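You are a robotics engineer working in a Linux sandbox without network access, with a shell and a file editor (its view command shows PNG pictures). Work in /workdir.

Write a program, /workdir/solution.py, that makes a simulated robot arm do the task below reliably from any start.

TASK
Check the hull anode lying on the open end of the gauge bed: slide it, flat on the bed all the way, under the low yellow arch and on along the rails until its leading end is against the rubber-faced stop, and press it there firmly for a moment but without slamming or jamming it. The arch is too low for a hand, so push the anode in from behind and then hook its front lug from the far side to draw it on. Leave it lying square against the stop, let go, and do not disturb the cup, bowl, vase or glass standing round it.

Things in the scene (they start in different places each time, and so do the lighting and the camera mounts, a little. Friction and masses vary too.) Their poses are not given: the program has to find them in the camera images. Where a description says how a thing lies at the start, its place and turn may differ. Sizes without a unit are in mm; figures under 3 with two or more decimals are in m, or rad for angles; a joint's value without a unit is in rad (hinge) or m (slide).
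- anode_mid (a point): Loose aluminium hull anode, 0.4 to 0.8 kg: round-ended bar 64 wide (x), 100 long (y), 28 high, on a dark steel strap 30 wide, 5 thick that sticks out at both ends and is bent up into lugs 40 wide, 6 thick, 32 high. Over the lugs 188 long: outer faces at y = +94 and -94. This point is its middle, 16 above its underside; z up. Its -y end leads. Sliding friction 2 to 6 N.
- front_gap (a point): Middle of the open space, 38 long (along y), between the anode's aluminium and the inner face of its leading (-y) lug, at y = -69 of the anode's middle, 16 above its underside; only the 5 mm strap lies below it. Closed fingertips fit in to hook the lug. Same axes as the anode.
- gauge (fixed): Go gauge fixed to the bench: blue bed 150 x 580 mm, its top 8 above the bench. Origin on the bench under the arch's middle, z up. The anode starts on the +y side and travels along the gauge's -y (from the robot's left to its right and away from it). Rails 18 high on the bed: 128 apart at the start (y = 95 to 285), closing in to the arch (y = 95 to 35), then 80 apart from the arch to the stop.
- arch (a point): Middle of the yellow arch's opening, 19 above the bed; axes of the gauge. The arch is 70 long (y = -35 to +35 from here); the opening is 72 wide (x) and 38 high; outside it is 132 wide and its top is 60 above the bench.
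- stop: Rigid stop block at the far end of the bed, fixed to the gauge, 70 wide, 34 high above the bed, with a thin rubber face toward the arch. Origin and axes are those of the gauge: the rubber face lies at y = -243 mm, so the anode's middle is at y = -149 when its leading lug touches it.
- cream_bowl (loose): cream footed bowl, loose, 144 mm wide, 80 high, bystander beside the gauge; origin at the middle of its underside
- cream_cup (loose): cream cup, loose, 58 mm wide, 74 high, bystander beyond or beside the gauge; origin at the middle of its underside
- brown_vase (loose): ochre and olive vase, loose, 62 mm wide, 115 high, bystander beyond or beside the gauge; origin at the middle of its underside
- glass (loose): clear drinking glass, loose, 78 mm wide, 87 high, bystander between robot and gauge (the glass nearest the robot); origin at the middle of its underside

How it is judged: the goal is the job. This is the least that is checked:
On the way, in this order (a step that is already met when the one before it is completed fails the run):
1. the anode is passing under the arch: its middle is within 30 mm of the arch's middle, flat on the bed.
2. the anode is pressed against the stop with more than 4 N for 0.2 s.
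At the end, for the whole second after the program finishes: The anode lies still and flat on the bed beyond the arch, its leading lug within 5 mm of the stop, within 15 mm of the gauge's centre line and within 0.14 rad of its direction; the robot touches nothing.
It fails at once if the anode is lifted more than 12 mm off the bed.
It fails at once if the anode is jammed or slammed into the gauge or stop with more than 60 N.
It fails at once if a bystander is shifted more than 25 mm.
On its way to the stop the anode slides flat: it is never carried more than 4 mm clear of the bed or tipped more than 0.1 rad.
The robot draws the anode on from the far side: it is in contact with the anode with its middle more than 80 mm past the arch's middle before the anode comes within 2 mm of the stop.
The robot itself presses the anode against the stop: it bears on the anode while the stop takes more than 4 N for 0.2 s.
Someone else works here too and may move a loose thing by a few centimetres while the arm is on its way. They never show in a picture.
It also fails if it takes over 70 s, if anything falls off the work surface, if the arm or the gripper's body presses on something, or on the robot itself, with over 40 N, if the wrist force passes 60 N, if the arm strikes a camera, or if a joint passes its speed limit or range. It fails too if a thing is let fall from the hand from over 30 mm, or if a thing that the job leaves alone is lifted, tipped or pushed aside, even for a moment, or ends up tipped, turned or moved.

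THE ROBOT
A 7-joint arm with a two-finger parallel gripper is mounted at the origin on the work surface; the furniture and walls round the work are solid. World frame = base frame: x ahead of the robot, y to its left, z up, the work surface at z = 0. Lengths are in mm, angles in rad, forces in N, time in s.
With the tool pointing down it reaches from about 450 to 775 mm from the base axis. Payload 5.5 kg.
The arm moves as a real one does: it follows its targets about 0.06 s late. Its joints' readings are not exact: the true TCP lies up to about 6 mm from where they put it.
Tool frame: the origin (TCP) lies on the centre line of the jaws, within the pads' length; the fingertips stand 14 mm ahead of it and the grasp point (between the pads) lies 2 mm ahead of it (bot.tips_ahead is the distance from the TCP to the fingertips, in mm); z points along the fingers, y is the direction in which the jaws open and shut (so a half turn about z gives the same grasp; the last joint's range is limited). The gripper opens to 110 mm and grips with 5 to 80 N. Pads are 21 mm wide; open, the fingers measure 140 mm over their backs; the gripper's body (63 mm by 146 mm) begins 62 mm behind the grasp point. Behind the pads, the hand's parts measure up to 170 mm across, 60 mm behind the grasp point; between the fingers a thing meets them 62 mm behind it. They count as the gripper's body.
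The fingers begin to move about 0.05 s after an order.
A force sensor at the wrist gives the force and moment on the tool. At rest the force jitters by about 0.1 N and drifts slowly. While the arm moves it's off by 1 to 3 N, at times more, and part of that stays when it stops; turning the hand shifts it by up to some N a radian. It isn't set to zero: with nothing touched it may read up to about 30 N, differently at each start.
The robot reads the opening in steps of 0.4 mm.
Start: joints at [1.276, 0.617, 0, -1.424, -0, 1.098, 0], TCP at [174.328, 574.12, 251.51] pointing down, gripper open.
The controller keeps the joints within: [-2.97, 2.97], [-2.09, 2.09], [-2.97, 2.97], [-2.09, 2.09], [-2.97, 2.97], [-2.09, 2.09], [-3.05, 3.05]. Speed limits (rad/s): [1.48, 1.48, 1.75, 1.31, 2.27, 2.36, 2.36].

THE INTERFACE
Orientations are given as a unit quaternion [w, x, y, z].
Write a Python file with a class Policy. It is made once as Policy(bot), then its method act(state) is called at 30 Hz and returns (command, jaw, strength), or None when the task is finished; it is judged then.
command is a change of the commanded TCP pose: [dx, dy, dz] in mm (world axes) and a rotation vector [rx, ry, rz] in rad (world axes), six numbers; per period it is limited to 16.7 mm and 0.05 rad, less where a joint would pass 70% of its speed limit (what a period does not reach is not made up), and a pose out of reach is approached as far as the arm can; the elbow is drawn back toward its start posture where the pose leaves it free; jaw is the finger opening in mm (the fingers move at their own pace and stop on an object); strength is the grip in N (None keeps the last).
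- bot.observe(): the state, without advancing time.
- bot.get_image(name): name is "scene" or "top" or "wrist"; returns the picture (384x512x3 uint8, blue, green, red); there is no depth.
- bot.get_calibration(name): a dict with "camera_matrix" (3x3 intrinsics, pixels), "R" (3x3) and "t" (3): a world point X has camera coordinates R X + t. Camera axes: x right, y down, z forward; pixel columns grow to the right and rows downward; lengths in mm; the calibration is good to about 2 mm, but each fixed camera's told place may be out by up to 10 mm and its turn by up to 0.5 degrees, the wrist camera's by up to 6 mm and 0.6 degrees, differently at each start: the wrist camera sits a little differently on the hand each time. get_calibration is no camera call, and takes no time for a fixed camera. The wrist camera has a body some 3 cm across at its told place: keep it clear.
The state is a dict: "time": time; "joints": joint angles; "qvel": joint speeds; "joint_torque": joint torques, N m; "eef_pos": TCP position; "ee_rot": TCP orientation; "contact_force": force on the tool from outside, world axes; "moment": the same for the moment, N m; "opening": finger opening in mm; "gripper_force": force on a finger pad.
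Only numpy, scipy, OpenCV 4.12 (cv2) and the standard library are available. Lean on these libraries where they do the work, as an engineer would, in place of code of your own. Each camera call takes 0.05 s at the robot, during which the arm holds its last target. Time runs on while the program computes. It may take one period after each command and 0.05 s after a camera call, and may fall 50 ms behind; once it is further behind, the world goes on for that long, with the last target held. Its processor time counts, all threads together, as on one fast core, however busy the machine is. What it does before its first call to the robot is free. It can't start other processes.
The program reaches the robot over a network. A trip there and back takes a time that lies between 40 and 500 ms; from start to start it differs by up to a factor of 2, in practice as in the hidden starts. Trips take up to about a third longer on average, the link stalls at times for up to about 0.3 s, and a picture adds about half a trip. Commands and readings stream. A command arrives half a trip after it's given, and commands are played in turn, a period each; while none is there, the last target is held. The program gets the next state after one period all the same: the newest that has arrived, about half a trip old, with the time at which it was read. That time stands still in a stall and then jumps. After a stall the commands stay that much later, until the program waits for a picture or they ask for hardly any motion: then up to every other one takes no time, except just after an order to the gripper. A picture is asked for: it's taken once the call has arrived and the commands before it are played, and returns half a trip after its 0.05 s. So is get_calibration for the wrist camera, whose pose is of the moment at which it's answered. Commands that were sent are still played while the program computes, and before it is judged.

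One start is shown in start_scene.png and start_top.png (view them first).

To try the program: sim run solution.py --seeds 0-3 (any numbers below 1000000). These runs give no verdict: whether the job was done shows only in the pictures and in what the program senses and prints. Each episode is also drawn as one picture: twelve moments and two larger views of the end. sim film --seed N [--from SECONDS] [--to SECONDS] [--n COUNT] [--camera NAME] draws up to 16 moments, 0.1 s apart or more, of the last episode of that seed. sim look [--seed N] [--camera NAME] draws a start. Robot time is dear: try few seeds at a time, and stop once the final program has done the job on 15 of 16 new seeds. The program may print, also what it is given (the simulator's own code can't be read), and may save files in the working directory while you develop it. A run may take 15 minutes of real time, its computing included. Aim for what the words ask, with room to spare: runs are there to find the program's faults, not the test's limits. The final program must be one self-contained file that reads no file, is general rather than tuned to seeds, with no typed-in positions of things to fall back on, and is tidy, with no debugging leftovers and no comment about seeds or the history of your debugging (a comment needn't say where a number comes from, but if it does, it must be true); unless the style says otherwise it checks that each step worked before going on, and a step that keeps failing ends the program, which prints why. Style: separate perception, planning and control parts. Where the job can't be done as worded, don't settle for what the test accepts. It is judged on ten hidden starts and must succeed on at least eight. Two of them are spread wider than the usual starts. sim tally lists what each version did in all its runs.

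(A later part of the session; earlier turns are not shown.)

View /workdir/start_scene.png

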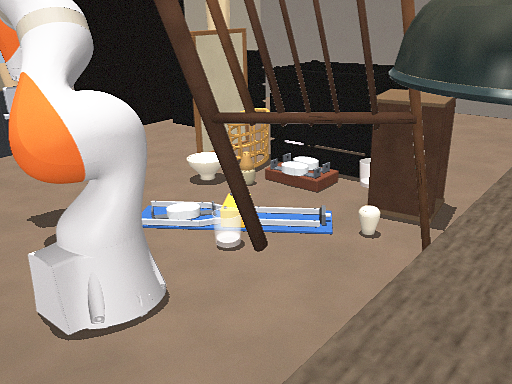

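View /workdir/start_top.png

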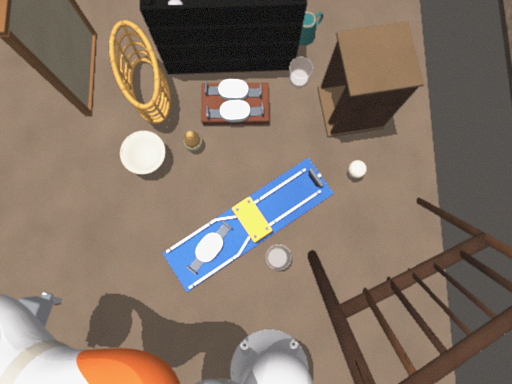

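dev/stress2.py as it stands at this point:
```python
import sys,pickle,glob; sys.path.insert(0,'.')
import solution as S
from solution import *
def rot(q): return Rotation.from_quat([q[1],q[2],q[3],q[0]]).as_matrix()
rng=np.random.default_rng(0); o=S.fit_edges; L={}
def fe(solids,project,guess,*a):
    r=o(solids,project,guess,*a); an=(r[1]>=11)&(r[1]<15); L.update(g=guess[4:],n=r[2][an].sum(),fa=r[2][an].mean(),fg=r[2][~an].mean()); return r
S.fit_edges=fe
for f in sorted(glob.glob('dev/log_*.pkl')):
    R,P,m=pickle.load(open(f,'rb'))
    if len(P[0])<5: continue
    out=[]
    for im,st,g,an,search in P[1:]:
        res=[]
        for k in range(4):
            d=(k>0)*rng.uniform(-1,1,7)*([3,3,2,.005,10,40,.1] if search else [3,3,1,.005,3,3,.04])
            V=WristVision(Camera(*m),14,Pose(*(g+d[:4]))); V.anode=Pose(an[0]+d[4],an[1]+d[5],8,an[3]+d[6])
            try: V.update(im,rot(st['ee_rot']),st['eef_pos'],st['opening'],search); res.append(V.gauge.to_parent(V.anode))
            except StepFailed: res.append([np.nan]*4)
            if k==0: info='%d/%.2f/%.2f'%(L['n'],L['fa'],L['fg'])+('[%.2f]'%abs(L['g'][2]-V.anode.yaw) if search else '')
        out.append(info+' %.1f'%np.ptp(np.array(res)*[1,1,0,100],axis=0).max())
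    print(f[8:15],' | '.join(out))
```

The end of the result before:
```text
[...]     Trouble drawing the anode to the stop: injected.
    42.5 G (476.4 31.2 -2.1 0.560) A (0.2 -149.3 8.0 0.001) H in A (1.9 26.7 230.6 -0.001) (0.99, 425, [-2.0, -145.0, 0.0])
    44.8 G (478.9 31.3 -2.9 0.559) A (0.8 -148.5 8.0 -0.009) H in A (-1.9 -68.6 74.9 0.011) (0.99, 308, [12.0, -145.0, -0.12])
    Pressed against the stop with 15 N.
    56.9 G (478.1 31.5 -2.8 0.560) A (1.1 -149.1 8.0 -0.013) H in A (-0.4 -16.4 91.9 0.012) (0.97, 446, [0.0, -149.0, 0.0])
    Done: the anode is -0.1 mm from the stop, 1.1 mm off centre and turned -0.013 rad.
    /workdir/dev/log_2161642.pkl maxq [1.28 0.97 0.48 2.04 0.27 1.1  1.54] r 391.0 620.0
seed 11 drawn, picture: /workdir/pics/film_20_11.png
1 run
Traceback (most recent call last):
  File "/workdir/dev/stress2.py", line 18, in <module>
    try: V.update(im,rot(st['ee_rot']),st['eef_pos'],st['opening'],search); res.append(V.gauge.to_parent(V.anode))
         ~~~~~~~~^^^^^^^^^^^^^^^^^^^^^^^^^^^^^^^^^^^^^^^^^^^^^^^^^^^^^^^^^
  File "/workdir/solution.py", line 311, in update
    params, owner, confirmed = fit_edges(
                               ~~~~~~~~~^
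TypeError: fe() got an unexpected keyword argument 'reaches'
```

```bash
cd /workdir; sed -i 's/def fe(solids,project,guess,\*a):/def fe(solids,project,guess,*a,**k):/; s/o(solids,project,guess,\*a)/o(solids,project,guess,*a,**k)/' dev/stress2.py; python3 dev/stress2.py; cat solution.py; awk 'length>105' solution.py
```

```text
2150732 133/1.00/0.99[0.01] 0.0 | 150/0.97/1.00[0.01] 0.0 | 145/1.00/1.00 0.0 | 138/1.00/1.00 0.1 | 48/0.92/0.98 0.0 | 51/0.98/0.99[0.00] 0.0 | 21/0.95/0.98 nan | 52/0.95/0.98[0.01] 0.0 | 17/0.94/0.98 nan | 54/0.98/0.98[0.01] 0.0 | 16/0.89/0.98 nan
2150747 135/1.00/0.99[0.02] 0.0 | 155/0.99/0.97[0.02] 0.0 | 141/0.97/1.00 0.0 | 135/0.99/1.00 0.0 | 48/0.96/1.00 0.1 | 52/0.95/1.00[0.03] 0.0 | 31/0.91/0.97 1.2 | 54/0.95/0.98[0.00] 0.0 | 16/0.84/0.97 nan | 47/1.00/0.98[0.00] 1.3 | 16/0.84/0.97 nan
2151728 132/1.00/0.99[0.01] 0.0 | 154/1.00/1.00[0.01] 0.0 | 147/1.00/1.00 0.0 | 141/1.00/1.00 0.0 | 58/1.00/0.98 0.0 | 54/1.00/1.00[0.04] 0.0 | 35/0.95/0.98 nan | 75/1.00/0.97[0.00] 0.0
2151753 126/1.00/1.00[0.02] 0.0 | 142/0.95/1.00[0.02] 0.0 | 139/1.00/0.99 0.0 | 135/1.00/1.00 0.1 | 51/0.98/1.00 0.0 | 50/1.00/1.00[0.00] 0.0 | 32/0.91/0.98 0.1 | 73/1.00/0.98[0.01] 0.0
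2154248 
2154528 
2154808 
2156659 123/1.00/0.98[0.14] 0.0 | 137/0.97/0.97[0.14] 0.0 | 132/0.92/1.00 0.0 | 146/1.00/1.00 0.0 | 130/0.96/1.00 0.0 | 52/0.96/1.00 0.0 | 51/1.00/1.00[0.04] 0.0 | 34/0.94/0.98 0.0 | 77/1.00/0.98[0.01] 0.0
2157303 134/1.00/1.00[0.05] 0.0 | 148/0.97/0.99[0.05] 0.0 | 143/1.00/1.00 0.0 | 142/1.00/1.00 0.0 | 77/1.00/0.99 0.0 | 50/0.96/1.00 0.0 | 54/1.00/1.00[0.04] 0.0 | 34/0.92/0.97 nan | 73/1.00/0.98[0.03] 0.0
2158070 142/0.97/1.00[0.01] 0.0 | 135/1.00/1.00[0.00] 0.0 | 151/0.97/1.00[0.05] 0.0 | 148/0.99/1.00 0.0 | 144/0.99/1.00 0.0 | 51/0.94/1.00 0.1 | 24/0.96/1.00[0.00] 0.0 | 24/0.96/1.00[0.00] nan | 24/0.96/1.00[0.00] 0.1
2158628 130/1.00/1.00[0.05] 0.0 | 145/0.99/1.00[0.05] 0.0 | 145/1.00/1.00 0.0 | 145/1.00/1.00 0.0 | 104/1.00/0.98 0.0 | 49/0.96/0.99 0.0 | 54/0.95/0.99[0.01] 0.0 | 34/0.89/0.96 0.1 | 72/1.00/0.96[0.01] 0.0
2158713 124/1.00/1.00[0.02] 0.0 | 136/0.99/0.99[0.06] 0.0 | 115/1.00/0.99[0.01] 0.0 | 129/1.00/0.99[0.02] 0.0 | 150/1.00/1.00[0.02] 0.0 | 142/1.00/1.00 0.0 | 115/1.00/0.98 0.0 | 52/0.96/0.99 0.0 | 48/0.96/1.00[0.01] 0.0 | 33/0.92/0.98 0.1 | 73/1.00/0.98[0.01] 0.0
2158715 125/1.00/1.00[0.09] 0.0 | 138/0.99/0.99[0.09] 0.0 | 104/0.99/1.00[0.01] 0.0 | 131/1.00/1.00[0.02] 0.0 | 152/1.00/1.00[0.02] 0.0 | 144/1.00/1.00 0.0 | 108/0.99/0.99 0.0 | 49/0.98/1.00 0.0 | 53/1.00/1.00[0.01] 0.0 | 36/0.97/0.98 0.0 | 73/1.00/0.98[0.01] 0.0
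2158730 134/0.99/0.99[0.03] 0.0 | 154/1.00/0.99[0.03] 0.0 | 98/1.00/0.99[0.05] 0.0 | 134/1.00/1.00[0.01] 0.0 | 155/1.00/1.00[0.01] 0.0 | 144/1.00/1.00 0.0 | 81/1.00/0.99 0.1 | 52/1.00/1.00[0.03] 0.0 | 32/0.91/0.98 0.0 | 76/1.00/0.92[0.03] 0.0
2159900 143/0.98/1.00[0.01] 0.0 | 135/1.00/1.00[0.04] 0.0 | 150/0.96/1.00[0.05] 0.0 | 148/0.99/1.00 0.0 | 144/0.99/1.00 0.0 | 49/0.96/0.99 0.0 | 24/0.96/1.00[0.00] nan | 44/1.00/0.98[0.04] 0.0 | 52/0.98/1.00[0.03] 0.0 | 59/0.98/1.00[0.00] 0.1 | 53/0.98/1.00[0.03] 0.0
2161642 143/0.98/1.00[0.01] 0.0 | 135/1.00/1.00[0.04] 0.0 | 149/0.96/1.00[0.05] 0.0 | 148/0.99/1.00 0.0 | 144/0.98/1.00 0.0 | 49/0.96/1.00 0.0 | 24/0.96/1.00[0.00] 0.2 | 54/0.98/1.00[0.03] 0.0 | 36/0.92/0.97 0.1 | 83/1.00/0.99[0.00] 0.0 | 41/1.00/0.99[0.11] nan | 77/1.00/0.97[0.01] 0.0
"""Slide a hull anode through a go gauge: push it under the arch, hook it, press it home.

Perception   Finds the gauge in the top picture, then fits models of the finger pads,
             the gauge and the anode to edges in the wrist pictures.
Planning     Turns those poses into fingertip paths, in the gauge's frame.
Control      Streams the paths to the arm and watches the wrist force.
Policy       Runs the steps in order and checks each of them.

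Units are mm, rad, N and s. The anode travels along the gauge's -y.
"""
from collections import namedtuple
from itertools import chain

import cv2
import numpy as np
from scipy.ndimage import gaussian_filter1d, map_coordinates
from scipy.optimize import least_squares
from scipy.spatial.transform import Rotation

cv2.setNumThreads(1)

BED_TOP = 8.0
BED_WIDTH, BED_FAR_END, BED_OPEN_END = 150.0, -279.0, 301.0
ARCH_HALF_LENGTH, ARCH_TOP = 35.0, 60.0
STOP_Y = -243.0
LUG_OUTER, LUG_INNER, LUG_TOP = 94.0, 88.0, BED_TOP + 32.0
FRONT_GAP_Y = -69.0
SEATED_Y = STOP_Y + LUG_OUTER       # the anode's middle when it touches the stop
FINGER_HALF_WIDTH, FINGER_THICKNESS = 10.5, 15.0


class StepFailed(Exception):
    """A step did not work; the message says why."""


def wrap(angle):
    return (angle + np.pi) % (2 * np.pi) - np.pi


def turn_z(points, angle):
    """The points (..., 3) turned about the z axis."""
    c, s = np.cos(angle), np.sin(angle)
    return np.asarray(points, float) @ np.array([[c, s, 0], [-s, c, 0], [0, 0, 1]])


class Pose(namedtuple("Pose", "x y z yaw")):
    """An upright frame within its parent frame."""

    def apply(self, points):
        return turn_z(points, self.yaw) + self[:3]

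    def to_parent(self, pose):
        return Pose(*self.apply(pose[:3]), self.yaw + pose[3])

    def from_parent(self, pose):
        return Pose(*turn_z(np.subtract(pose[:3], self[:3]), -self.yaw), wrap(pose[3] - self.yaw))


# ----------------------------------------------------------------------------------------
# Perception
# ----------------------------------------------------------------------------------------

PLAIN, BLUE, YELLOW, BLACK, HIDDEN = range(5)
Solid = namedtuple("Solid", "corners colour")
Edges = namedtuple("Edges", "points owner normal colour")


def box(xs, ys, zs):
    return np.array([[x, y, z] for x in xs for y in ys for z in zs], float)


def gauge_solids(near_y):
    """The gauge as convex solids: those drawn before the anode, and those drawn over it.

    They are cut off out of sight, 250 mm from near_y, so that no corner is behind the camera.
    """
    arch_y, roof_z = (-ARCH_HALF_LENGTH, ARCH_HALF_LENGTH), BED_TOP + 38
    rails = [((65, 285), (65, 95)), ((64, 95), (34.5, 35)), ((40, -35), (40, STOP_Y))]
    bed = box((-BED_WIDTH / 2, BED_WIDTH / 2), (BED_FAR_END, BED_OPEN_END), (BED_TOP,))
    rubber = box((-25, 25), (STOP_Y - 6, STOP_Y), (BED_TOP + 2, BED_TOP + 32))
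    block = box((-35, 35), (STOP_Y - 16, STOP_Y - 6), (BED_TOP, BED_TOP + 34))
    under = [Solid(bed, BLUE), Solid(rubber, PLAIN), Solid(block, PLAIN)]
    for side in (-1, 1):
        under.append(Solid(box((side * 36, side * 66), arch_y, (BED_TOP, roof_z)), YELLOW))
        for rail in rails:
            ends = [box((side * x, side * (x + 8)), (y,), (BED_TOP, BED_TOP + 18)) for x, y in rail]
            under.append(Solid(np.vstack(ends), PLAIN))
    over = [Solid(box((-66, 66), arch_y, (roof_z, ARCH_TOP)), YELLOW)]
    for solid in under + over:
        solid.corners[:, 1] = np.clip(solid.corners[:, 1], near_y - 250, near_y + 250)
    return under, over


def anode_solids():
    """The anode as convex solids, with its origin at the middle of its underside."""
    arc = np.linspace(0, np.pi, 9)
    body = [[end * 32 * np.cos(a), end * (18 + 32 * np.sin(a)), z]
            for z in (0, 28) for end in (-1, 1) for a in arc]
    parts = [np.array(body), box((-15, 15), (-LUG_INNER, LUG_INNER), (0, 5))]
    parts += [box((-20, 20), (end * LUG_INNER, end * LUG_OUTER), (0, 32)) for end in (-1, 1)]
    return [Solid(part, PLAIN) for part in parts]


def pad_solids(opening, tip):
    """The two black finger pads in the tool frame."""
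    return [Solid(box((-FINGER_HALF_WIDTH, FINGER_HALF_WIDTH),
                      (side * opening / 2, side * (opening / 2 + 3)), (tip - 28, tip)), BLACK)
            for side in (-1, 1)]


def hand_solids(opening, tip):
    """What the hand hides from its camera, with a margin, in the tool frame."""
    fingers = [box((-12, 12), (side * (opening / 2 - 2), side * (opening / 2 + FINGER_THICKNESS + 2)),
                   (-60, tip)) for side in (-1, 1)]
    return [Solid(part, HIDDEN) for part in fingers + [box((-25, 60), (-85, 85), (-60,))]]


class Camera(namedtuple("Camera", "matrix rot shift")):
    """A pinhole camera: a point X has camera coordinates rot X + shift."""

    @classmethod
    def told(cls, calibration):
        return cls(*(np.array(calibration[key], float) for key in ("camera_matrix", "R", "t")))

    def project(self, points):
        rays = (points @ self.rot.T + self.shift) @ self.matrix.T
        return rays[..., :2] / rays[..., 2:]

    def centre(self):
        return -self.rot.T @ self.shift

    def onto_plane(self, pixels, z):
        rays = np.c_[pixels, np.ones(len(pixels))] @ np.linalg.inv(self.matrix).T @ self.rot
        return self.centre() + rays * ((z - self.centre()[2]) / rays[:, 2:])

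    def in_frame(self, rot, origin):
        """The same camera for points given in the frame with these axes and this origin."""
        return Camera(self.matrix, self.rot @ rot, self.rot @ origin + self.shift)

    def nudged(self, change):
        """The camera moved by change[:3] and turned by change[3:], in its own axes."""
        turn = Rotation.from_rotvec(change[3:]).as_matrix()
        return Camera(self.matrix, turn @ self.rot, turn @ self.shift + change[:3])


def colour_maps(image):
    """How blue, yellow and black each pixel is, in measures that shadows hardly change."""
    b, g, r = cv2.split(image.astype(np.float32) + 4)
    return {BLUE: np.clip((b - r) / (b + r), -0.05, 1),
            YELLOW: np.clip((g - b) / (g + b) - 0.1, 0, 1),
            BLACK: -(b + g + r) / 400}


def paint(outlines, colours, shape):
    """A picture of colour labels: the convex hulls of the outlines, drawn in order."""
    labels = np.full(shape, PLAIN, np.uint8)
    for outline, colour in zip(outlines, colours):
        hull = cv2.convexHull(np.round(outline * 16).astype(np.int32))
        cv2.fillConvexPoly(labels, hull, colour, shift=4)
    return labels


def visible_edges(solids, project, shape, spacing=4.0, border=8):
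    """Points on the solids' outlines where a colour should end; normals point out of it."""
    outlines = [project(solid.corners, np.full(len(solid.corners), i))
                for i, solid in enumerate(solids)]
    labels = paint(outlines, [solid.colour for solid in solids], shape)
    points, owner, normal = [], [], []
    for i, (solid, outline) in enumerate(zip(solids, outlines)):
        hull = cv2.convexHull(outline.astype(np.float32), returnPoints=False).ravel()
        for a, b in zip(hull, np.roll(hull, -1)):
            side = outline[b] - outline[a]
            count = int(min(np.linalg.norm(side) / spacing + 0.5, 300))
            if count and solid.colour != HIDDEN:
                along = (np.arange(count)[:, None] + 0.5) / count
                points.append(solid.corners[a] + along * (solid.corners[b] - solid.corners[a]))
                owner += [i] * count
                normal += [np.array([side[1], -side[0]]) / np.linalg.norm(side)] * count
    points, owner, normal = np.vstack(points), np.array(owner), np.array(normal)
    pixels = project(points, owner)

    def label_at(offset):
        return map_coordinates(labels, (pixels + offset * normal).T[::-1], order=0, cval=HIDDEN)

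    inner, outer = label_at(-1.5), label_at(1.5)
    own = np.array([solid.colour for solid in solids])[owner]
    colour = np.where(own == PLAIN, outer, own)
    keep = ((inner == own) & (outer != own) & np.isin(colour, (BLUE, YELLOW, BLACK))
            & ((own != PLAIN) | (outer == BLUE)) & (label_at(3.5) == outer) & (outer != HIDDEN)
            & np.all((pixels > border) & (pixels < np.array(shape[::-1]) - border), axis=1))
    normal[own == PLAIN] *= -1
    return Edges(points[keep], owner[keep], normal[keep], colour[keep])


def find_edges(edges, pixels, maps, reach):
    """Offsets along the normals to where each colour really ends, and whether it does."""
    step, min_slope = 0.5, 0.025
    offsets = np.arange(-reach - 1, reach + 1 + step, step)
    probes = pixels[:, None] + offsets[:, None] * edges.normal[:, None]
    profiles = np.zeros(probes.shape[:2])
    for colour, picture in maps.items():
        rows = edges.colour == colour
        profiles[rows] = map_coordinates(picture, probes[rows].transpose(2, 0, 1)[::-1],
                                         order=1, mode="nearest")
    slope = -gaussian_filter1d(profiles, 1.5, axis=1, order=1, mode="nearest") / step
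    peak = 1 + np.argmax(slope[:, 1:-1], axis=1)
    before, top, after = (slope[np.arange(len(peak)), peak + k] for k in (-1, 0, 1))
    fine = np.clip(0.5 * (after - before) / np.maximum(2 * top - before - after, 1e-6), -1, 1)
    return offsets[peak] + step * fine, top > min_slope


def fit_edges(solids, project, guess, spread, maps, reaches):
    """Adjust the parameters of project(params, points, owner) until model and picture agree.

    The parameters are held to guess +- spread. Returns them with, for each edge point,
    its solid and whether the picture confirms it.
    """
    params, shape = np.array(guess, float), maps[BLUE].shape
    for reach in reaches:
        edges = visible_edges(solids, lambda *where: project(params, *where), shape)
        pixels = project(params, edges.points, edges.owner)
        offset, found = find_edges(edges, pixels, maps, reach)
        seen = pixels + offset[:, None] * edges.normal

        def misses(trial):
            error = project(trial, edges.points, edges.owner) - seen
            return np.sum(error * edges.normal, axis=1)

        params = least_squares(
            lambda trial: np.r_[misses(trial)[found], (trial - guess) / spread], params,
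            x_scale=spread, loss="cauchy", f_scale=max(reach / 4, 0.7), max_nfev=8).x
    return params, edges.owner, found & (np.abs(misses(params)) < 2.5)


def find_gauge(image, camera):
    """The gauge's rough pose from the top picture: a blue bed with a yellow arch across it."""
    maps = colour_maps(image)
    blue = cv2.morphologyEx(np.uint8((maps[BLUE] > 0.25) & (image[..., 0] > 50)),
                            cv2.MORPH_OPEN, np.ones((2, 2), np.uint8))
    yellow = np.uint8(maps[YELLOW] > 0.12)
    count, blobs = cv2.connectedComponents(cv2.dilate(blue | yellow, np.ones((5, 5), np.uint8)))
    largest = np.argmax(np.bincount(blobs[blue > 0], minlength=count))
    bed = np.argwhere((blobs == largest) & (blue > 0))[:, ::-1]
    if len(bed) < 500:
        raise StepFailed("there is no blue bed in the top picture")
    centre, size, angle = cv2.minAreaRect(np.float32(camera.onto_plane(bed, BED_TOP)[:, :2]))
    if not (400 < max(size) < 630 and abs(min(size) - BED_WIDTH) < 30):
        raise StepFailed(f"the blue patch, {max(size):.0f} x {min(size):.0f} mm, is not the bed")
    arch = np.argwhere((paint([bed], [BLUE], blue.shape) == BLUE) & (yellow > 0))[:, ::-1]
    if len(arch) < 150:
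        raise StepFailed("there is no yellow arch on the bed")
    yaw = np.radians(angle + (90 if size[0] > size[1] else 0))
    to_robots_left = [-centre[1], centre[0], 0]
    if turn_z([0, 1, 0], yaw) @ to_robots_left < 0:
        yaw += np.pi
    bed_frame = Pose(*centre, 0.0, yaw)
    arch_y = bed_frame.from_parent((*camera.onto_plane(arch, ARCH_TOP).mean(axis=0), 0)).y
    return bed_frame.to_parent((0, arch_y, 0, 0))


class WristVision:
    """Keeps the poses of the gauge (in the world) and of the anode (in the gauge)."""
< truncated lines 279-436 >
...  """Hand poses that line up on the rear lug and push the anode on by one stretch.

    A stretch is the shorter the more it turns, so that any slip is soon seen.
    Also returns where on the anode the fingers bear.
    """
    poses = steer(anode)
    moves = np.abs(np.diff([anode, *poses], axis=0))
    count = np.sum(np.cumsum(moves[:, 1] + 200 * moves[:, 3]) < 100)
    contact = anode.from_parent(behind_lug(anode, 0, WORK_Z))
    ease_off = hand.to_parent((0, 2, 0, 0))
    return [ease_off, behind_lug(anode, 3, WORK_Z),
            *(pose.to_parent(contact) for pose in [anode, *poses[:count]])], contact


def is_pushed_in(anode):
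    return anode.y < HANDOVER_Y + 20


def carried(hand, contact):
    """Where the anode lies if the fingers bear squarely on a lug, at `contact` in its frame."""
    return hand.to_parent((-contact[0], -contact[1], 0, 0))._replace(z=BED_TOP)


def above_gap(anode):
    """Above the middle of the space between the anode's aluminium and its front lug."""
    return anode.to_parent((0, FRONT_GAP_Y, 0, 0))._replace(z=CROSSING_Z)


def can_hook(anode):
    """Whether the front gap has come out of the arch far enough for the fingers."""
    return above_gap(anode).y < -ARCH_HALF_LENGTH - FINGER_HALF_WIDTH - 15


def draw_path(hand, short_of_stop):
    """Hand poses that draw the anode onto the centre line and along it, toward the stop."""
    end = Pose(0.0, SEATED_Y + HOOK_Y + short_of_stop, WORK_Z, 0.0)
    if hand.y <= end.y:
        return [hand]
    return [end._replace(y=(hand.y + end.y) / 2), end]


def is_seated(anode):
    return anode.y - SEATED_Y < 3 and abs(anode.x) < 10 and abs(anode.yaw) < 0.09


# ----------------------------------------------------------------------------------------
# Control
# ----------------------------------------------------------------------------------------

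PERIOD = 1 / 30


def tool_rotation(pose):
    """The tool's orientation for a fingertip pose: pointing down where the elbow allows it.

    Nearer the base the hand leans outward about the line of the push, which takes the wrist
    far enough from the shoulder and leaves the fingers' pushing sides upright.
    """
    shoulder, wrist_above_tips, least_distance = np.array([0, 0, 360.0]), 284.0, 430.0
    sideways = turn_z([1, 0, 0], pose.yaw)
    leans = np.linspace(0, 0.4, 21) * np.sign(sideways @ pose[:3])
    wrists = pose[:3] + wrist_above_tips * (np.outer(np.sin(leans), sideways)
                                            + np.outer(np.cos(leans), [0, 0, 1]))
    lean = np.interp(least_distance, np.linalg.norm(wrists - shoulder, axis=1), leans)
    return Rotation.from_euler("ZX", [pose.yaw + np.pi / 2, np.pi + lean])


class Arm:
    """Moves the fingertips in the world. Motions are generators of one command a period."""

    TURN_RADIUS = 200.0     # mm of path that one radian of turn counts as
    RAMP_TIME = 0.35
    CREEP_SPEED = 0.8

    def __init__(self, state, tip):
        self.state, self.tip = state, tip
        self.jaw = 110.0
        self.adopt_readings()

    def adopt_readings(self):
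        """Take the arm's reported pose as the one that was commanded."""
        self.target = self.pose()
        self.sent_position = np.array(self.state["eef_pos"])
        self.sent_rotation = Rotation.from_matrix(self.rotation())

    def rotation(self):
        return Rotation.from_quat(np.roll(self.state["ee_rot"], -1)).as_matrix()

    def pose(self):
        """The fingertips' pose as last reported."""
        rot = self.rotation()
        return Pose(*(self.state["eef_pos"] + self.tip * rot[:, 2]), np.arctan2(-rot[0, 0], rot[1, 0]))

    def force(self):
        return np.array(self.state["contact_force"])

    def step_to(self, pose):
        """The command that makes `pose` the fingertips' target."""
        self.target = Pose(*pose)
        rotation = tool_rotation(self.target)
        position = self.target[:3] - rotation.apply([0, 0, self.tip])
        command = np.r_[position - self.sent_position,
                        (rotation * self.sent_rotation.inv()).as_rotvec()]
        self.sent_position, self.sent_rotation = position, rotation
        return command

    def hold(self, seconds):
        """Stay put; returns the mean force meanwhile."""
        forces = []
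        for _ in range(round(seconds / PERIOD)):
            yield np.zeros(6)
            forces.append(self.force())
        return np.mean(forces, axis=0)

    def distance(self, a, b):
        """How far apart two poses are, with a turn counted as path."""
        change = np.subtract(a, b)
        return np.linalg.norm([*change[:3], self.TURN_RADIUS * wrap(change[3])])

    def settle(self):
        """Wait for the readings to show the hand on its target."""
        deadline = self.state["time"] + 2.5
        while self.distance(self.pose(), self.target) > 1.3:
            if self.state["time"] > deadline:
                self.adopt_readings()
                raise StepFailed("the arm did not reach its target")
            yield np.zeros(6)

    def follow(self, path, speed):
        """Move through the poses, with a smooth start and stop."""
        knots = np.array([self.target, *path], float)
        knots[:, 3] = np.unwrap(knots[:, 3])
        along = np.cumsum([0, *map(self.distance, knots, knots[1:])])
        pace = np.convolve(np.ones(int(along[-1] / speed / PERIOD) + 1),
                           np.ones(round(self.RAMP_TIME / PERIOD)))
        for distance in along[-1] * np.cumsum(pace) / pace.sum():
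            yield self.step_to([np.interp(distance, along, column) for column in knots.T])

    def follow_guarded(self, path, speed, force_limit):
        """Follow the path to its end, or return False if the force changes by over the limit."""
        idle_force = self.force()
        for command in chain(self.follow(path, speed), self.settle()):
            yield command
            if np.linalg.norm(self.force() - idle_force) > force_limit:
                # Commands are still under way: go back to where the force was felt.
                felt_at = self.pose()._replace(yaw=self.target.yaw)
                for pose in np.linspace(self.target, felt_at, 4)[1:]:
                    yield self.step_to(pose)
                return False
        return True

    def press(self, direction, force, travel, seconds):
        """Creep along the direction until the force has risen by `force`, and hold it.

        The creep is slow enough that a late reading adds only a few newtons.
        Returns the force held, which is small if nothing was met within `travel`.
        """
        idle_force = yield from self.hold(0.2)
        start = np.array(self.target)
        for distance in np.arange(0, travel, self.CREEP_SPEED * PERIOD):
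            yield self.step_to(start + distance * np.r_[direction, 0])
            if (idle_force - self.force()) @ direction > force:
                break
        held_force = yield from self.hold(seconds)
        return (idle_force - held_force) @ direction


# ----------------------------------------------------------------------------------------
# The job
# ----------------------------------------------------------------------------------------

FREE_SPEED, NEAR_SPEED, CONTACT_SPEED = 260.0, 120.0, 30.0
TOUCH_FORCE, JAM_FORCE, PRESS_FORCE = 8.0, 16.0, 14.0
MAX_STRETCHES = 6
GRIP = 30.0
ATTEMPTS = 3


class Policy:
    def __init__(self, bot):
        self.bot = bot
        self.arm = self.vision = None
        self.job = self.run()

    def act(self, state):
        if self.arm is None:
            self.arm = Arm(state, self.bot.tips_ahead)
        self.arm.state = state
        command = next(self.job, None)
        return None if command is None else (command, self.arm.jaw, GRIP)

    def run(self):
        try:
            yield from self.attempt("finding the gauge", self.overview)
            yield from self.attempt("finding the anode", self.survey)
            yield from self.attempt("pushing the anode under the arch", self.push_in, self.review)
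            yield from self.attempt("drawing the anode to the stop", self.draw_home, self.review)
        except StepFailed as failure:
            print(f"Giving up: {failure}")
        else:
            anode = self.vision.anode
            print(f"Done: the anode is {anode.y - SEATED_Y:.1f} mm from the stop, "
                  f"{anode.x:.1f} mm off centre and turned {anode.yaw:.3f} rad.")

    def attempt(self, name, step, recover=None):
        """Run a step; if it fails, recover and try again."""
        for count in range(ATTEMPTS):
            try:
                if count and recover:
                    yield from recover()
                return (yield from step())
            except StepFailed as failure:
                print(f"Trouble {name}: {failure}.")
                if recover:
                    yield from self.lift_out()
        raise StepFailed(f"{name} failed {ATTEMPTS} times.")

    # The steps

    def overview(self):
        """Find the gauge roughly, from the top camera."""
        yield from self.arm.settle()
        mount = Camera.told(self.bot.get_calibration("wrist")).in_frame(
            self.arm.rotation(), self.arm.state["eef_pos"])
        gauge = find_gauge(self.bot.get_image("top"), Camera.told(self.bot.get_calibration("top")))
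        self.vision = WristVision(mount, self.arm.tip, gauge)

    def survey(self):
        """From above the bed's open end, calibrate the wrist camera and find the anode."""
        yield from self.move([viewpoint(None)], FREE_SPEED)
        image = yield from self.picture()
        self.vision.calibrate(image, self.arm.state["opening"])
        self.locate(image, search=True)
        self.arm.jaw = 0.0

    def push_in(self):
        """Get behind the anode and push it, a stretch at a time, until it can be hooked."""
        if can_hook(self.vision.anode):
            return
        yield from self.line_up(above_rear)
        yield from self.lower()
        yield from self.look(search=True)
        for _ in range(MAX_STRETCHES):
            if not can_push(self.vision.anode, self.hand()):
                raise StepFailed("the fingers are not behind the rear lug")
            yield from self.slide(*push_path(self.vision.anode, self.hand()))
            if is_pushed_in(self.vision.anode):
                return (yield from self.lift_out())
        raise StepFailed("the anode did not get through the arch")

    def draw_home(self):
        """Hook the front lug, draw the anode to the stop, press it there, let go and check."""
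        yield from self.push_in()
        yield from self.line_up(above_gap)
        if not can_hook(self.vision.anode):
            raise StepFailed("the front gap is too near the arch")
        yield from self.lower()
        if self.vision.anode.y > SEATED_Y + 40:
            yield from self.slide(draw_path(self.hand(), short_of_stop=28), (0, HOOK_Y))
        yield from self.press_on_stop()
        yield from self.lift_out()
        yield from self.move([INSPECTION], NEAR_SPEED)
        yield from self.look(search=True)
        if not is_seated(self.vision.anode):
            raise StepFailed("the anode is not lying square against the stop")

    def review(self):
        """After a failure, find the anode afresh from high up, where the fingers hide little."""
        yield from self.move([viewpoint(self.vision.anode)], FREE_SPEED)
        yield from self.look(search=True)

    # Their parts

    def line_up(self, place_for):
        """Hover at place_for(anode) until a fresh picture shows that the anode is still there."""
        for _ in range(ATTEMPTS):
            place = place_for(self.vision.anode)
            over = place._replace(z=np.clip(self.hand().z, place.z, CROSSING_Z))
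            yield from self.move([over, place], NEAR_SPEED)
            yield from self.look(search=True)
            place = place_for(self.vision.anode)
            if np.linalg.norm(np.subtract(place[:2], self.hand()[:2])) < 8:
                return (yield from self.move([place], NEAR_SPEED))
            print("The anode is not where it was; lining up again.")
        raise StepFailed("the anode keeps moving")

    def lower(self):
        """Bring the closed fingertips down beside a lug; they should meet nothing."""
        if self.arm.state["opening"] > 3:
            raise StepFailed("the fingers have not closed")
        if not (yield from self.feel([self.hand()._replace(z=WORK_Z)], TOUCH_FORCE)):
            raise StepFailed("the fingertips met something on the way down")

    def slide(self, path, contact):
        """Slide the anode with the fingers on a lug, then see that it came along."""
        try:
            if not (yield from self.feel(path, JAM_FORCE)):
                raise StepFailed("the anode jammed")
        finally:
            self.vision.anode = carried(self.hand(), contact)
        yield from self.look(search=False)

    def press_on_stop(self):
        """Draw the hooked anode nearly to the stop, then creep on until it bears firmly."""
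        if not (yield from self.feel(draw_path(self.hand(), short_of_stop=4), JAM_FORCE)):
            raise StepFailed("the anode met something short of the stop")
        forward = turn_z([0, -1, 0], self.vision.gauge.yaw)
        force = yield from self.arm.press(forward, PRESS_FORCE, travel=9, seconds=1.0)
        self.vision.anode = carried(self.hand(), (0, HOOK_Y))
        if force < 0.8 * PRESS_FORCE:
            raise StepFailed("the stop was not felt")
        print(f"Pressed against the stop with {force:.0f} N.")

    def lift_out(self):
        """Ease off the lug, so as not to lift the anode, and rise above the arch."""
        if self.hand().z < LUG_TOP:
            yield from self.move([self.hand().to_parent((0, 6, 0, 0))], CONTACT_SPEED)
        if self.hand().z < CROSSING_Z:
            yield from self.move([self.hand()._replace(z=CROSSING_Z)], NEAR_SPEED)

    # Moving and looking, in the gauge's frame

    def hand(self):
        return self.vision.gauge.from_parent(self.arm.target)

    def move(self, path, speed):
        return self.arm.follow(map(self.vision.gauge.to_parent, path), speed)

    def feel(self, path, force_limit):
        return self.arm.follow_guarded(map(self.vision.gauge.to_parent, path),
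                                       CONTACT_SPEED, force_limit)

    def picture(self):
        """A wrist picture taken at rest, with the arm's readings up to date."""
        yield from self.arm.hold(0.2)
        image = self.bot.get_image("wrist")
        self.arm.state = self.bot.observe()
        yield from self.arm.settle()
        return image

    def locate(self, image, search):
        state = self.arm.state
        self.vision.update(image, self.arm.rotation(), state["eef_pos"], state["opening"], search)

    def look(self, search):
        self.locate((yield from self.picture()), search)
```

```bash
cd /workdir; python3 - <<'E'
s=open('solution.py').read()
def rep(a,b):
    global s
    assert s.count(a)==1,a
    s=s.replace(a,b)
rep('"""How blue, yellow and black each pixel is, in measures that shadows hardly change."""','"""How blue, yellow and black each pixel is; the hues are ratios, which shadows hardly change."""')
rep('''    They are cut off out of sight''','''    The rails are placed where their edges show in pictures, up to 1.5 mm from nominal.
    All are cut off out of sight''')
rep("sight, 250 mm from near_y, so that","sight, 250 mm from near_y, so that")
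rep('"""The fingertips\' pose as last reported."""','"""The fingertips\' pose in the world, as last reported."""')
rep('''    def hand(self):
''','''    def hand(self):
        """The fingertips' commanded pose."""
''')
open('solution.py','w').write(s)
E
sed -n 279,400p solution.py; sim run solution.py --seeds 100-105
```

```text
        guess = np.r_[pixel_shift * depth / self.mount.matrix[0, 0], np.zeros(4)]
        change, _, confirmed = fit_edges(
            pads, lambda trial, points, _: self.mount.nudged(trial).project(points),
            guess, np.array([4, 4, 4, 0.001, 0.001, 0.005]), maps, (7, 4, 2))
        if confirmed.mean() < 0.6:
            raise StepFailed("the finger pads were not recognised in the wrist picture")
        self.mount = self.mount.nudged(change)

    def update(self, image, tool_rot, tool_pos, opening, search):
        """Refit the gauge and the anode; with `search`, the anode may have been moved."""
        maps = colour_maps(image)
        camera = self.mount.in_frame(tool_rot.T, -tool_rot.T @ tool_pos)
        under, over = gauge_solids(self.gauge.from_parent((*camera.centre(), 0)).y)
        hand = [Solid(solid.corners @ tool_rot.T + tool_pos, HIDDEN)
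                for solid in hand_solids(opening, self.tip)]
        solids = under + self.anode_parts + over + hand
        body = np.repeat(["gauge", "anode", "gauge", "hand"],
                         [len(under), len(self.anode_parts), len(over), len(hand)])
        is_anode, is_hand = body == "anode", body == "hand"

        def project(params, points, owner):
            anode = Pose(params[4], params[5], BED_TOP, params[6])
            placed = np.where(is_anode[owner, None], anode.apply(points), points)
            placed = np.where(is_hand[owner, None], points, Pose(*params[:4]).apply(placed))
            return camera.project(placed)

        if search:
            scenery = [Solid(self.gauge.apply(s.corners), s.colour) for s in under + over] + hand
            rough = self._search_anode(maps[BLUE], camera, scenery)
        else:
            rough = self.anode.x, self.anode.y, self.anode.yaw
        # Until the anode is first found, the gauge is known only from the top picture.
        gauge_spread = (15, 15, 8, 0.03) if self.anode is None else (1, 1, 1, 0.005)
        params, owner, confirmed = fit_edges(
            solids, project, np.r_[self.gauge, rough], np.r_[gauge_spread, 10, 10, 0.1],
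            maps, reaches=(22, 16, 12, 8, 4, 3))
        for name, points in (("gauge", ~is_anode[owner]), ("anode", is_anode[owner])):
            if confirmed[points].sum() < max(20, 0.55 * points.sum()):
                raise StepFailed(f"the {name} was not recognised in the wrist picture")
        self.gauge, self.anode = Pose(*params[:4]), Pose(params[4], params[5], BED_TOP, params[6])

    def _search_anode(self, blue, camera, scenery):
        """Rough (x, y, yaw) of the anode: its outline is matched to a plan view of the bed."""
        cell, half = 2.0, np.array([30, 56])
        if self.anode is None:
            y_range = ARCH_HALF_LENGTH, BED_OPEN_END - 40
        else:
            y_range = max(self.anode.y - 60, SEATED_Y), self.anode.y + 60
        # Where bare bed is expected, anything but blue speaks for the anode and blue against it.
        expected = paint([camera.project(s.corners) for s in scenery],
                         [s.colour for s in scenery], blue.shape)
        bare_bed = cv2.erode(np.uint8(expected == BLUE), np.ones((5, 5), np.uint8))
        evidence = bare_bed * np.clip((0.22 - blue) / 0.1, -1, 1)
        xs = np.arange(-36 - cell * half[0], 37 + cell * half[0], cell)
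        ys = np.arange(y_range[0] - cell * half[1], y_range[1] + cell * half[1] + 1, cell)
        grid = np.stack([*np.meshgrid(xs, ys), np.full((len(ys), len(xs)), BED_TOP + 16)], axis=-1)
        pixels = camera.project(self.gauge.apply(grid)).astype(np.float32)
        plan = cv2.remap(evidence.astype(np.float32), pixels, None, cv2.INTER_LINEAR)
        candidates = []
        for yaw in np.linspace(-0.48, 0.48, 25):
            outlines = [turn_z(s.corners, yaw)[:, :2] / cell + half for s in self.anode_parts]
            shape = np.float32(paint(outlines, [1] * len(outlines), 2 * half[::-1] + 1))
            template = 2 * shape - cv2.dilate(shape, np.ones((9, 9), np.uint8))
            _, score, _, (col, row) = cv2.minMaxLoc(cv2.matchTemplate(plan, template, cv2.TM_CCORR))
            candidates.append((score, xs[col + half[0]], ys[row + half[1]], yaw))
        return max(candidates)[1:]


# ----------------------------------------------------------------------------------------
# Planning
#
# Hand poses are those of the closed fingertips in the gauge's frame. At yaw 0 the jaws lie
# across the bed, so their flat sides bear on a lug, and the camera is on the stop's side.
# ----------------------------------------------------------------------------------------

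WORK_Z = BED_TOP + 17           # fingertips halfway between the strap and the lugs' tops
HOVER_Z = LUG_TOP + 18
CROSSING_Z = ARCH_TOP + 22
INSPECTION = Pose(0.0, -165.0, 100.0, 0.0)
PUSH_Y = LUG_OUTER + FINGER_HALF_WIDTH      # the fingers on the rear lug, in the anode's frame
HOOK_Y = -LUG_INNER + FINGER_HALF_WIDTH     # the fingers on the front lug, likewise
HANDOVER_Y = -20.0              # the anode's middle when pushing gives way to drawing
CHANNEL = (-45, -35, 35, 95), (40, 36, 35, 64)      # y, and half the free width there


def viewpoint(anode):
    """A place high enough to see the whole anode or, before it is found, the bed's open end."""
    y = (ARCH_HALF_LENGTH + BED_OPEN_END) / 2 if anode is None else anode.y
    return Pose(0.0, y + 28, 240.0, 0.0)


def behind_lug(anode, gap, z):
    """The hand square to the rear lug and `gap` behind it, shifted along it to clear the rails."""
    centred = anode.to_parent((0, PUSH_Y + gap, 0, 0))
    room = (CHANNEL[1][-1] - 3 - FINGER_THICKNESS * np.cos(anode.yaw)
            - FINGER_HALF_WIDTH * abs(np.sin(anode.yaw)))
    shift = (np.clip(centred.x, -room, room) - centred.x) / np.cos(anode.yaw)
    return centred.to_parent((shift, 0, 0, 0))._replace(z=z)


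def above_rear(anode):
    return behind_lug(anode, 12, HOVER_Z)


def can_push(anode, hand):
    """Whether the fingers are close behind the rear lug and face enough of it."""
    place = anode.from_parent(hand)
    return abs(place.x) < 22 and -6 < place.y - PUSH_Y < 30


def steer(anode):
    """Poses that take the anode to the handover, as clear of the rails and arch as may be.

    Pushed at its rear lug, the anode turns about a point a little ahead of its middle, and
    that point moves along its axis. Sharp turns cost, as the fingers may slip on the lug.
    """
    steps, pivot_ahead, max_curvature, wanted_clearance = 80, 25.0, 0.025, 7.0
    step = (anode.y - HANDOVER_Y) / steps
    knots = (steps - 1) * np.linspace(0, 1, 13) ** 1.5
    start = anode.apply([0, -pivot_ahead, 0])
    half_outline = np.array([[20, -LUG_OUTER], [23, -41], [32, -18], [32, 18], [23, 41],
                             [20, LUG_OUTER], [FINGER_THICKNESS, PUSH_Y + FINGER_HALF_WIDTH]])
seed 100: ran (39.88 s, 0.57 s of it while the program computed)
  peaks (forces smoothed over 0.04 s; joint_speed as a share of its limit): {'wrist_N': 19.21, 'joint_speed': 0.31}
  printed:
    Pressed against the stop with 15 N.
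    Done: the anode is 0.4 mm from the stop, 0.3 mm off centre and turned -0.008 rad.
seed 101: ran (44.14 s, 0.6 s of it while the program computed)
  peaks (forces smoothed over 0.04 s; joint_speed as a share of its limit): {'wrist_N': 20.36, 'joint_speed': 0.28}
  printed:
    Pressed against the stop with 15 N.
    Done: the anode is 0.4 mm from the stop, 0.8 mm off centre and turned -0.006 rad.
seed 102: ran (42.85 s, 0.56 s of it while the program computed)
  peaks (forces smoothed over 0.04 s; joint_speed as a share of its limit): {'wrist_N': 18.97, 'joint_speed': 0.3}
  printed:
    Pressed against the stop with 15 N.
    Done: the anode is -0.2 mm from the stop, 1.1 mm off centre and turned -0.013 rad.
seed 103: ran (44.63 s, 0.57 s of it while the program computed)
  peaks (forces smoothed over 0.04 s; joint_speed as a share of its limit): {'wrist_N': 20.56, 'joint_speed': 0.32}
  printed:
    Pressed against the stop with 15 N.
    Done: the anode is 0.5 mm from the stop, -0.1 mm off centre and turned -0.006 rad.
seed 104: ran (43.1 s, 0.49 s of it while the program computed)
  peaks (forces smoothed over 0.04 s; joint_speed as a share of its limit): {'wrist_N': 18.82, 'joint_speed': 0.29}
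  printed:
    Pressed against the stop with 15 N.
    Done: the anode is 0.4 mm from the stop, 0.6 mm off centre and turned -0.006 rad.
seed 105: ran (44.48 s, 0.46 s of it while the program computed)
  peaks (forces smoothed over 0.04 s; joint_speed as a share of its limit): {'wrist_N': 19.92, 'joint_speed': 0.26}
  printed:
    Pressed against the stop with 15 N.
    Done: the anode is 0.2 mm from the stop, 0.4 mm off centre and turned -0.007 rad.
seed 100 drawn, picture: /workdir/pics/film_26_100.png
seed 101 drawn, picture: /workdir/pics/film_26_101.png
seed 102 drawn, picture: /workdir/pics/film_26_102.png
seed 103 drawn, picture: /workdir/pics/film_26_103.png
seed 104 drawn, picture: /workdir/pics/film_26_104.png
seed 105 drawn, picture: /workdir/pics/film_26_105.png
6 run
```

```bash
cd /workdir; sim run solution.py --seeds 106-115 | tee dev/last.txt; sim tally
```

```text
seed 106: ran (44.35 s, 0.65 s of it while the program computed)
  peaks (forces smoothed over 0.04 s; joint_speed as a share of its limit): {'wrist_N': 20.41, 'joint_speed': 0.29}
  printed:
    Pressed against the stop with 15 N.
    Done: the anode is 0.4 mm from the stop, -0.9 mm off centre and turned -0.006 rad.
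seed 107: ran (42.23 s, 0.53 s of it while the program computed)
  peaks (forces smoothed over 0.04 s; joint_speed as a share of its limit): {'wrist_N': 19.61, 'joint_speed': 0.29}
  printed:
    Pressed against the stop with 15 N.
    Done: the anode is 0.4 mm from the stop, 0.1 mm off centre and turned -0.009 rad.
seed 108: ran (41.39 s, 0.47 s of it while the program computed)
  peaks (forces smoothed over 0.04 s; joint_speed as a share of its limit): {'wrist_N': 19.55, 'joint_speed': 0.35}
  printed:
    Pressed against the stop with 15 N.
    Done: the anode is 0.4 mm from the stop, 0.1 mm off centre and turned -0.007 rad.
seed 109: ran (43.73 s, 0.44 s of it while the program computed)
  peaks (forces smoothed over 0.04 s; joint_speed as a share of its limit): {'wrist_N': 19.07, 'joint_speed': 0.3}
  printed:
    Pressed against the stop with 15 N.
    Done: the anode is 0.3 mm from the stop, 0.6 mm off centre and turned -0.009 rad.
seed 110: ran (44.63 s, 0.51 s of it while the program computed)
  peaks (forces smoothed over 0.04 s; joint_speed as a share of its limit): {'wrist_N': 19.96, 'joint_speed': 0.26}
  printed:
    Pressed against the stop with 15 N.
    Done: the anode is 0.2 mm from the stop, 0.5 mm off centre and turned -0.011 rad.
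seed 111: ran (40.42 s, 0.43 s of it while the program computed)
  peaks (forces smoothed over 0.04 s; joint_speed as a share of its limit): {'wrist_N': 20.71, 'joint_speed': 0.29}
  printed:
    Pressed against the stop with 15 N.
    Done: the anode is 0.4 mm from the stop, 0.2 mm off centre and turned -0.006 rad.
seed 112: ran (41.18 s, 0.67 s of it while the program computed)
  peaks (forces smoothed over 0.04 s; joint_speed as a share of its limit): {'wrist_N': 18.17, 'joint_speed': 0.3}
  printed:
    Pressed against the stop with 15 N.
    Done: the anode is 0.3 mm from the stop, 0.5 mm off centre and turned -0.009 rad.
seed 113: ran (42.5 s, 0.57 s of it while the program computed)
  peaks (forces smoothed over 0.04 s; joint_speed as a share of its limit): {'wrist_N': 19.4, 'joint_speed': 0.32}
  printed:
    Pressed against the stop with 15 N.
    Done: the anode is 0.1 mm from the stop, 0.4 mm off centre and turned -0.010 rad.
seed 114: ran (43.59 s, 0.67 s of it while the program computed)
  peaks (forces smoothed over 0.04 s; joint_speed as a share of its limit): {'wrist_N': 19.5, 'joint_speed': 0.32}
  printed:
    Pressed against the stop with 15 N.
    Done: the anode is 0.4 mm from the stop, -0.1 mm off centre and turned -0.006 rad.
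seed 115: ran (40.48 s, 0.68 s of it while the program computed)
  peaks (forces smoothed over 0.04 s; joint_speed as a share of its limit): {'wrist_N': 18.38, 'joint_speed': 0.34}
  printed:
    Pressed against the stop with 15 N.
    Done: the anode is 0.2 mm from the stop, -0.2 mm off centre and turned -0.008 rad.
seed 106 drawn, picture: /workdir/pics/film_36_106.png
seed 107 drawn, picture: /workdir/pics/film_36_107.png
seed 108 drawn, picture: /workdir/pics/film_36_108.png
seed 109 drawn, picture: /workdir/pics/film_36_109.png
seed 110 drawn, picture: /workdir/pics/film_36_110.png
seed 111 drawn, picture: /workdir/pics/film_36_111.png
seed 112 drawn, picture: /workdir/pics/film_36_112.png
seed 113 drawn, picture: /workdir/pics/film_36_113.png
seed 114 drawn, picture: /workdir/pics/film_36_114.png
seed 115 drawn, picture: /workdir/pics/film_36_115.png
10 run
version 1, dev/survey.py: 2 runs, on seeds 1-2; peak wrist force 2 N, highest fall 0 mm, largest shift of a thing to be left alone 0 mm
version 2, dev/try.py: 2 runs, on seeds 1-2; peak wrist force 11 N, highest fall 0 mm, largest shift of a thing to be left alone 0 mm
version 3, dev/try.py: 2 runs, on seeds 1-2; peak wrist force 3 N, highest fall 0 mm, largest shift of a thing to be left alone 0 mm
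version 4, dev/try.py: 2 runs, on seeds 3-4; peak wrist force 20 N, highest fall 0 mm, largest shift of a thing to be left alone 0 mm
version 5, dev/try.py: 3 runs, on seeds 11,22,36; peak wrist force 2 N, highest fall 0 mm, largest shift of a thing to be left alone 0 mm
version 6, dev/try.py: 2 runs, on seeds 22,36; peak wrist force 21 N, highest fall 0 mm, largest shift of a thing to be left alone 0 mm
version 7, dev/try.py: 1 runs, on seeds 11; peak wrist force 2 N, highest fall 0 mm, largest shift of a thing to be left alone 0 mm
version 8, dev/try.py: 4 runs, on seeds 50-53; peak wrist force 20 N, highest fall 0 mm, largest shift of a thing to be left alone 0 mm
version 9, dev/try.py: 1 runs, on seeds 11; peak wrist force 2 N, highest fall 0 mm, largest shift of a thing to be left alone 0 mm
version 10, dev/try.py: 1 runs, on seeds 11; peak wrist force 19 N, highest fall 0 mm, largest shift of a thing to be left alone 0 mm
version 11, solution.py as it stands: 16 runs, on seeds 100-115; peak wrist force 21 N, highest fall 0 mm, largest shift of a thing to be left alone 0 mm
```

```bash
cd /workdir; python3 -c "
import cv2,glob,numpy as np
I=[cv2.imread(glob.glob(f'pics/film_*_{s}.png')[0])[675:1025,130:510] for s in range(100,116)]
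cv2.imwrite('m0.png',np.vstack([np.hstack(I[k:k+4]) for k in range(0,16,4)]))"; sim film --seed 101 --from 8 --to 43 --n 16 --camera wrist
```

View /workdir/m0.png

```text
picture: /workdir/pics/part_1_101.png
```

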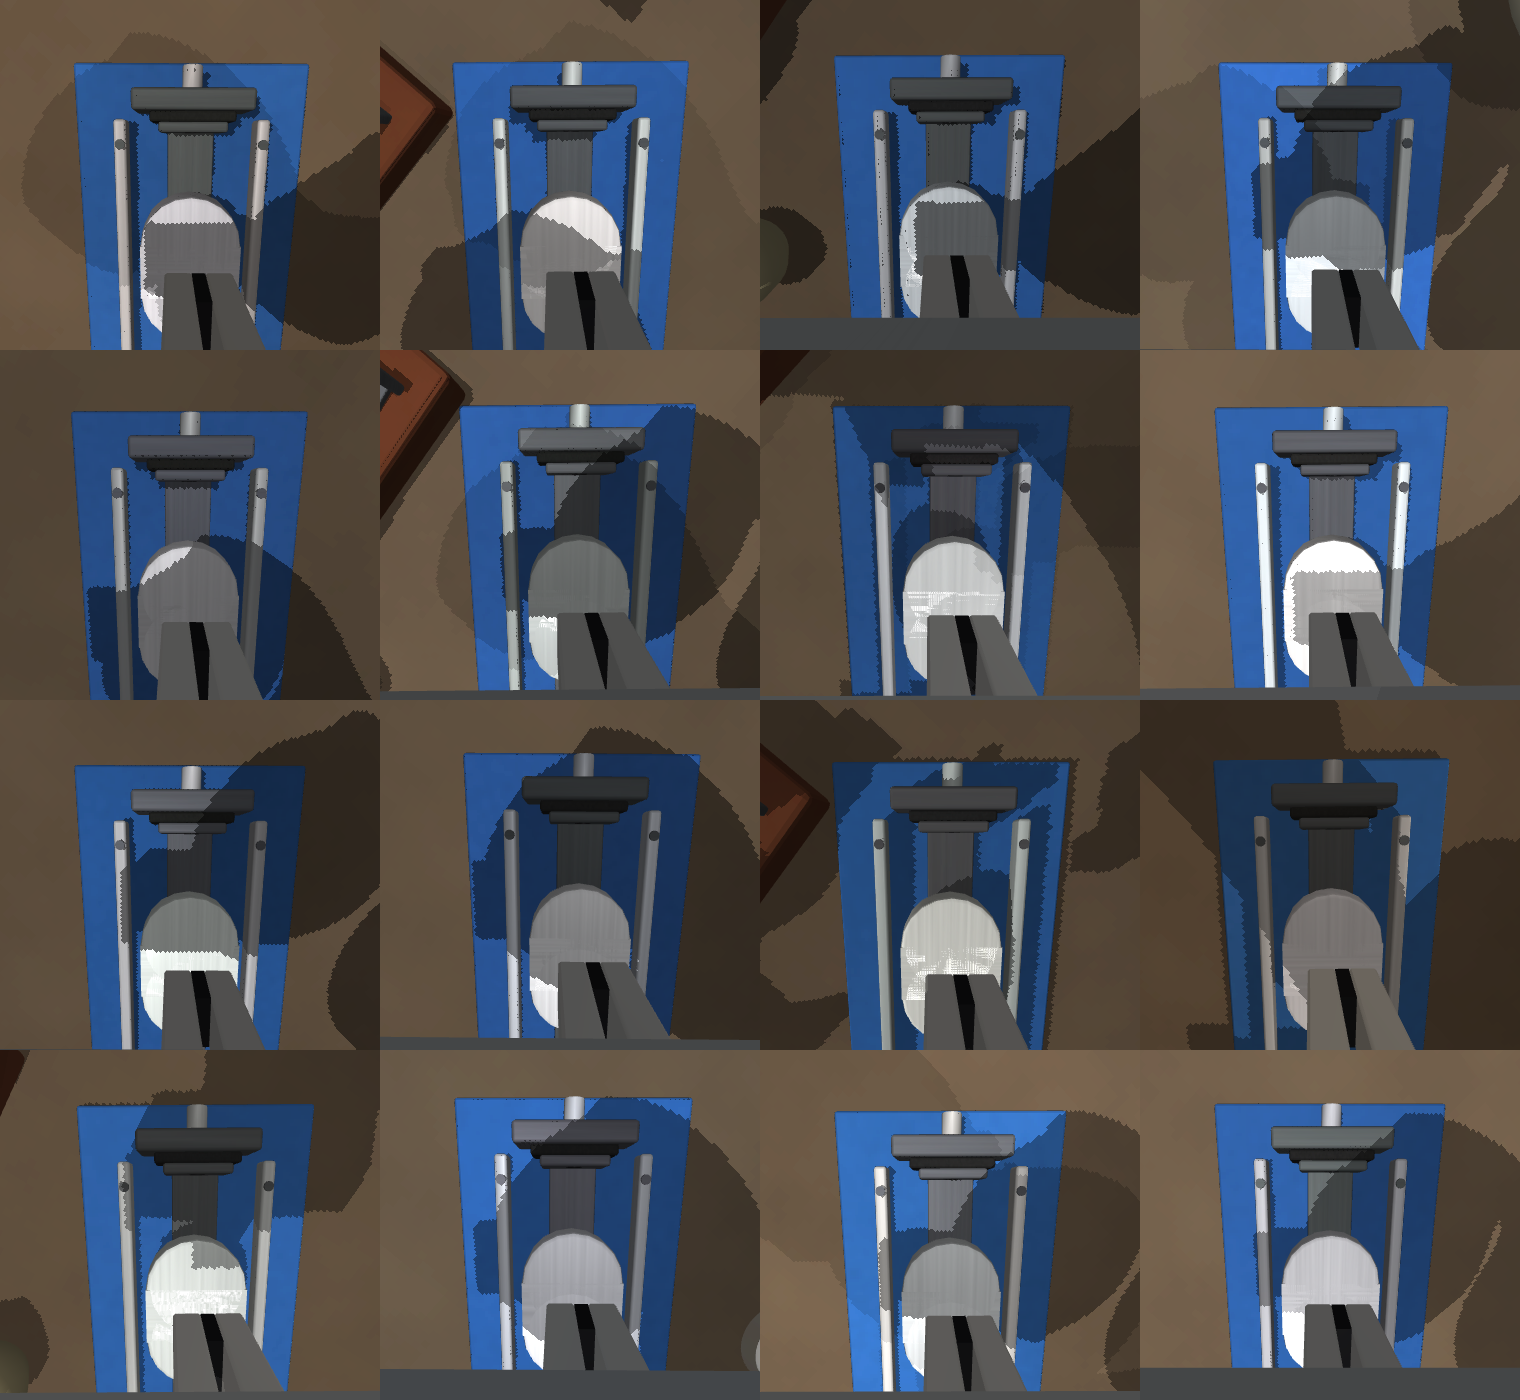

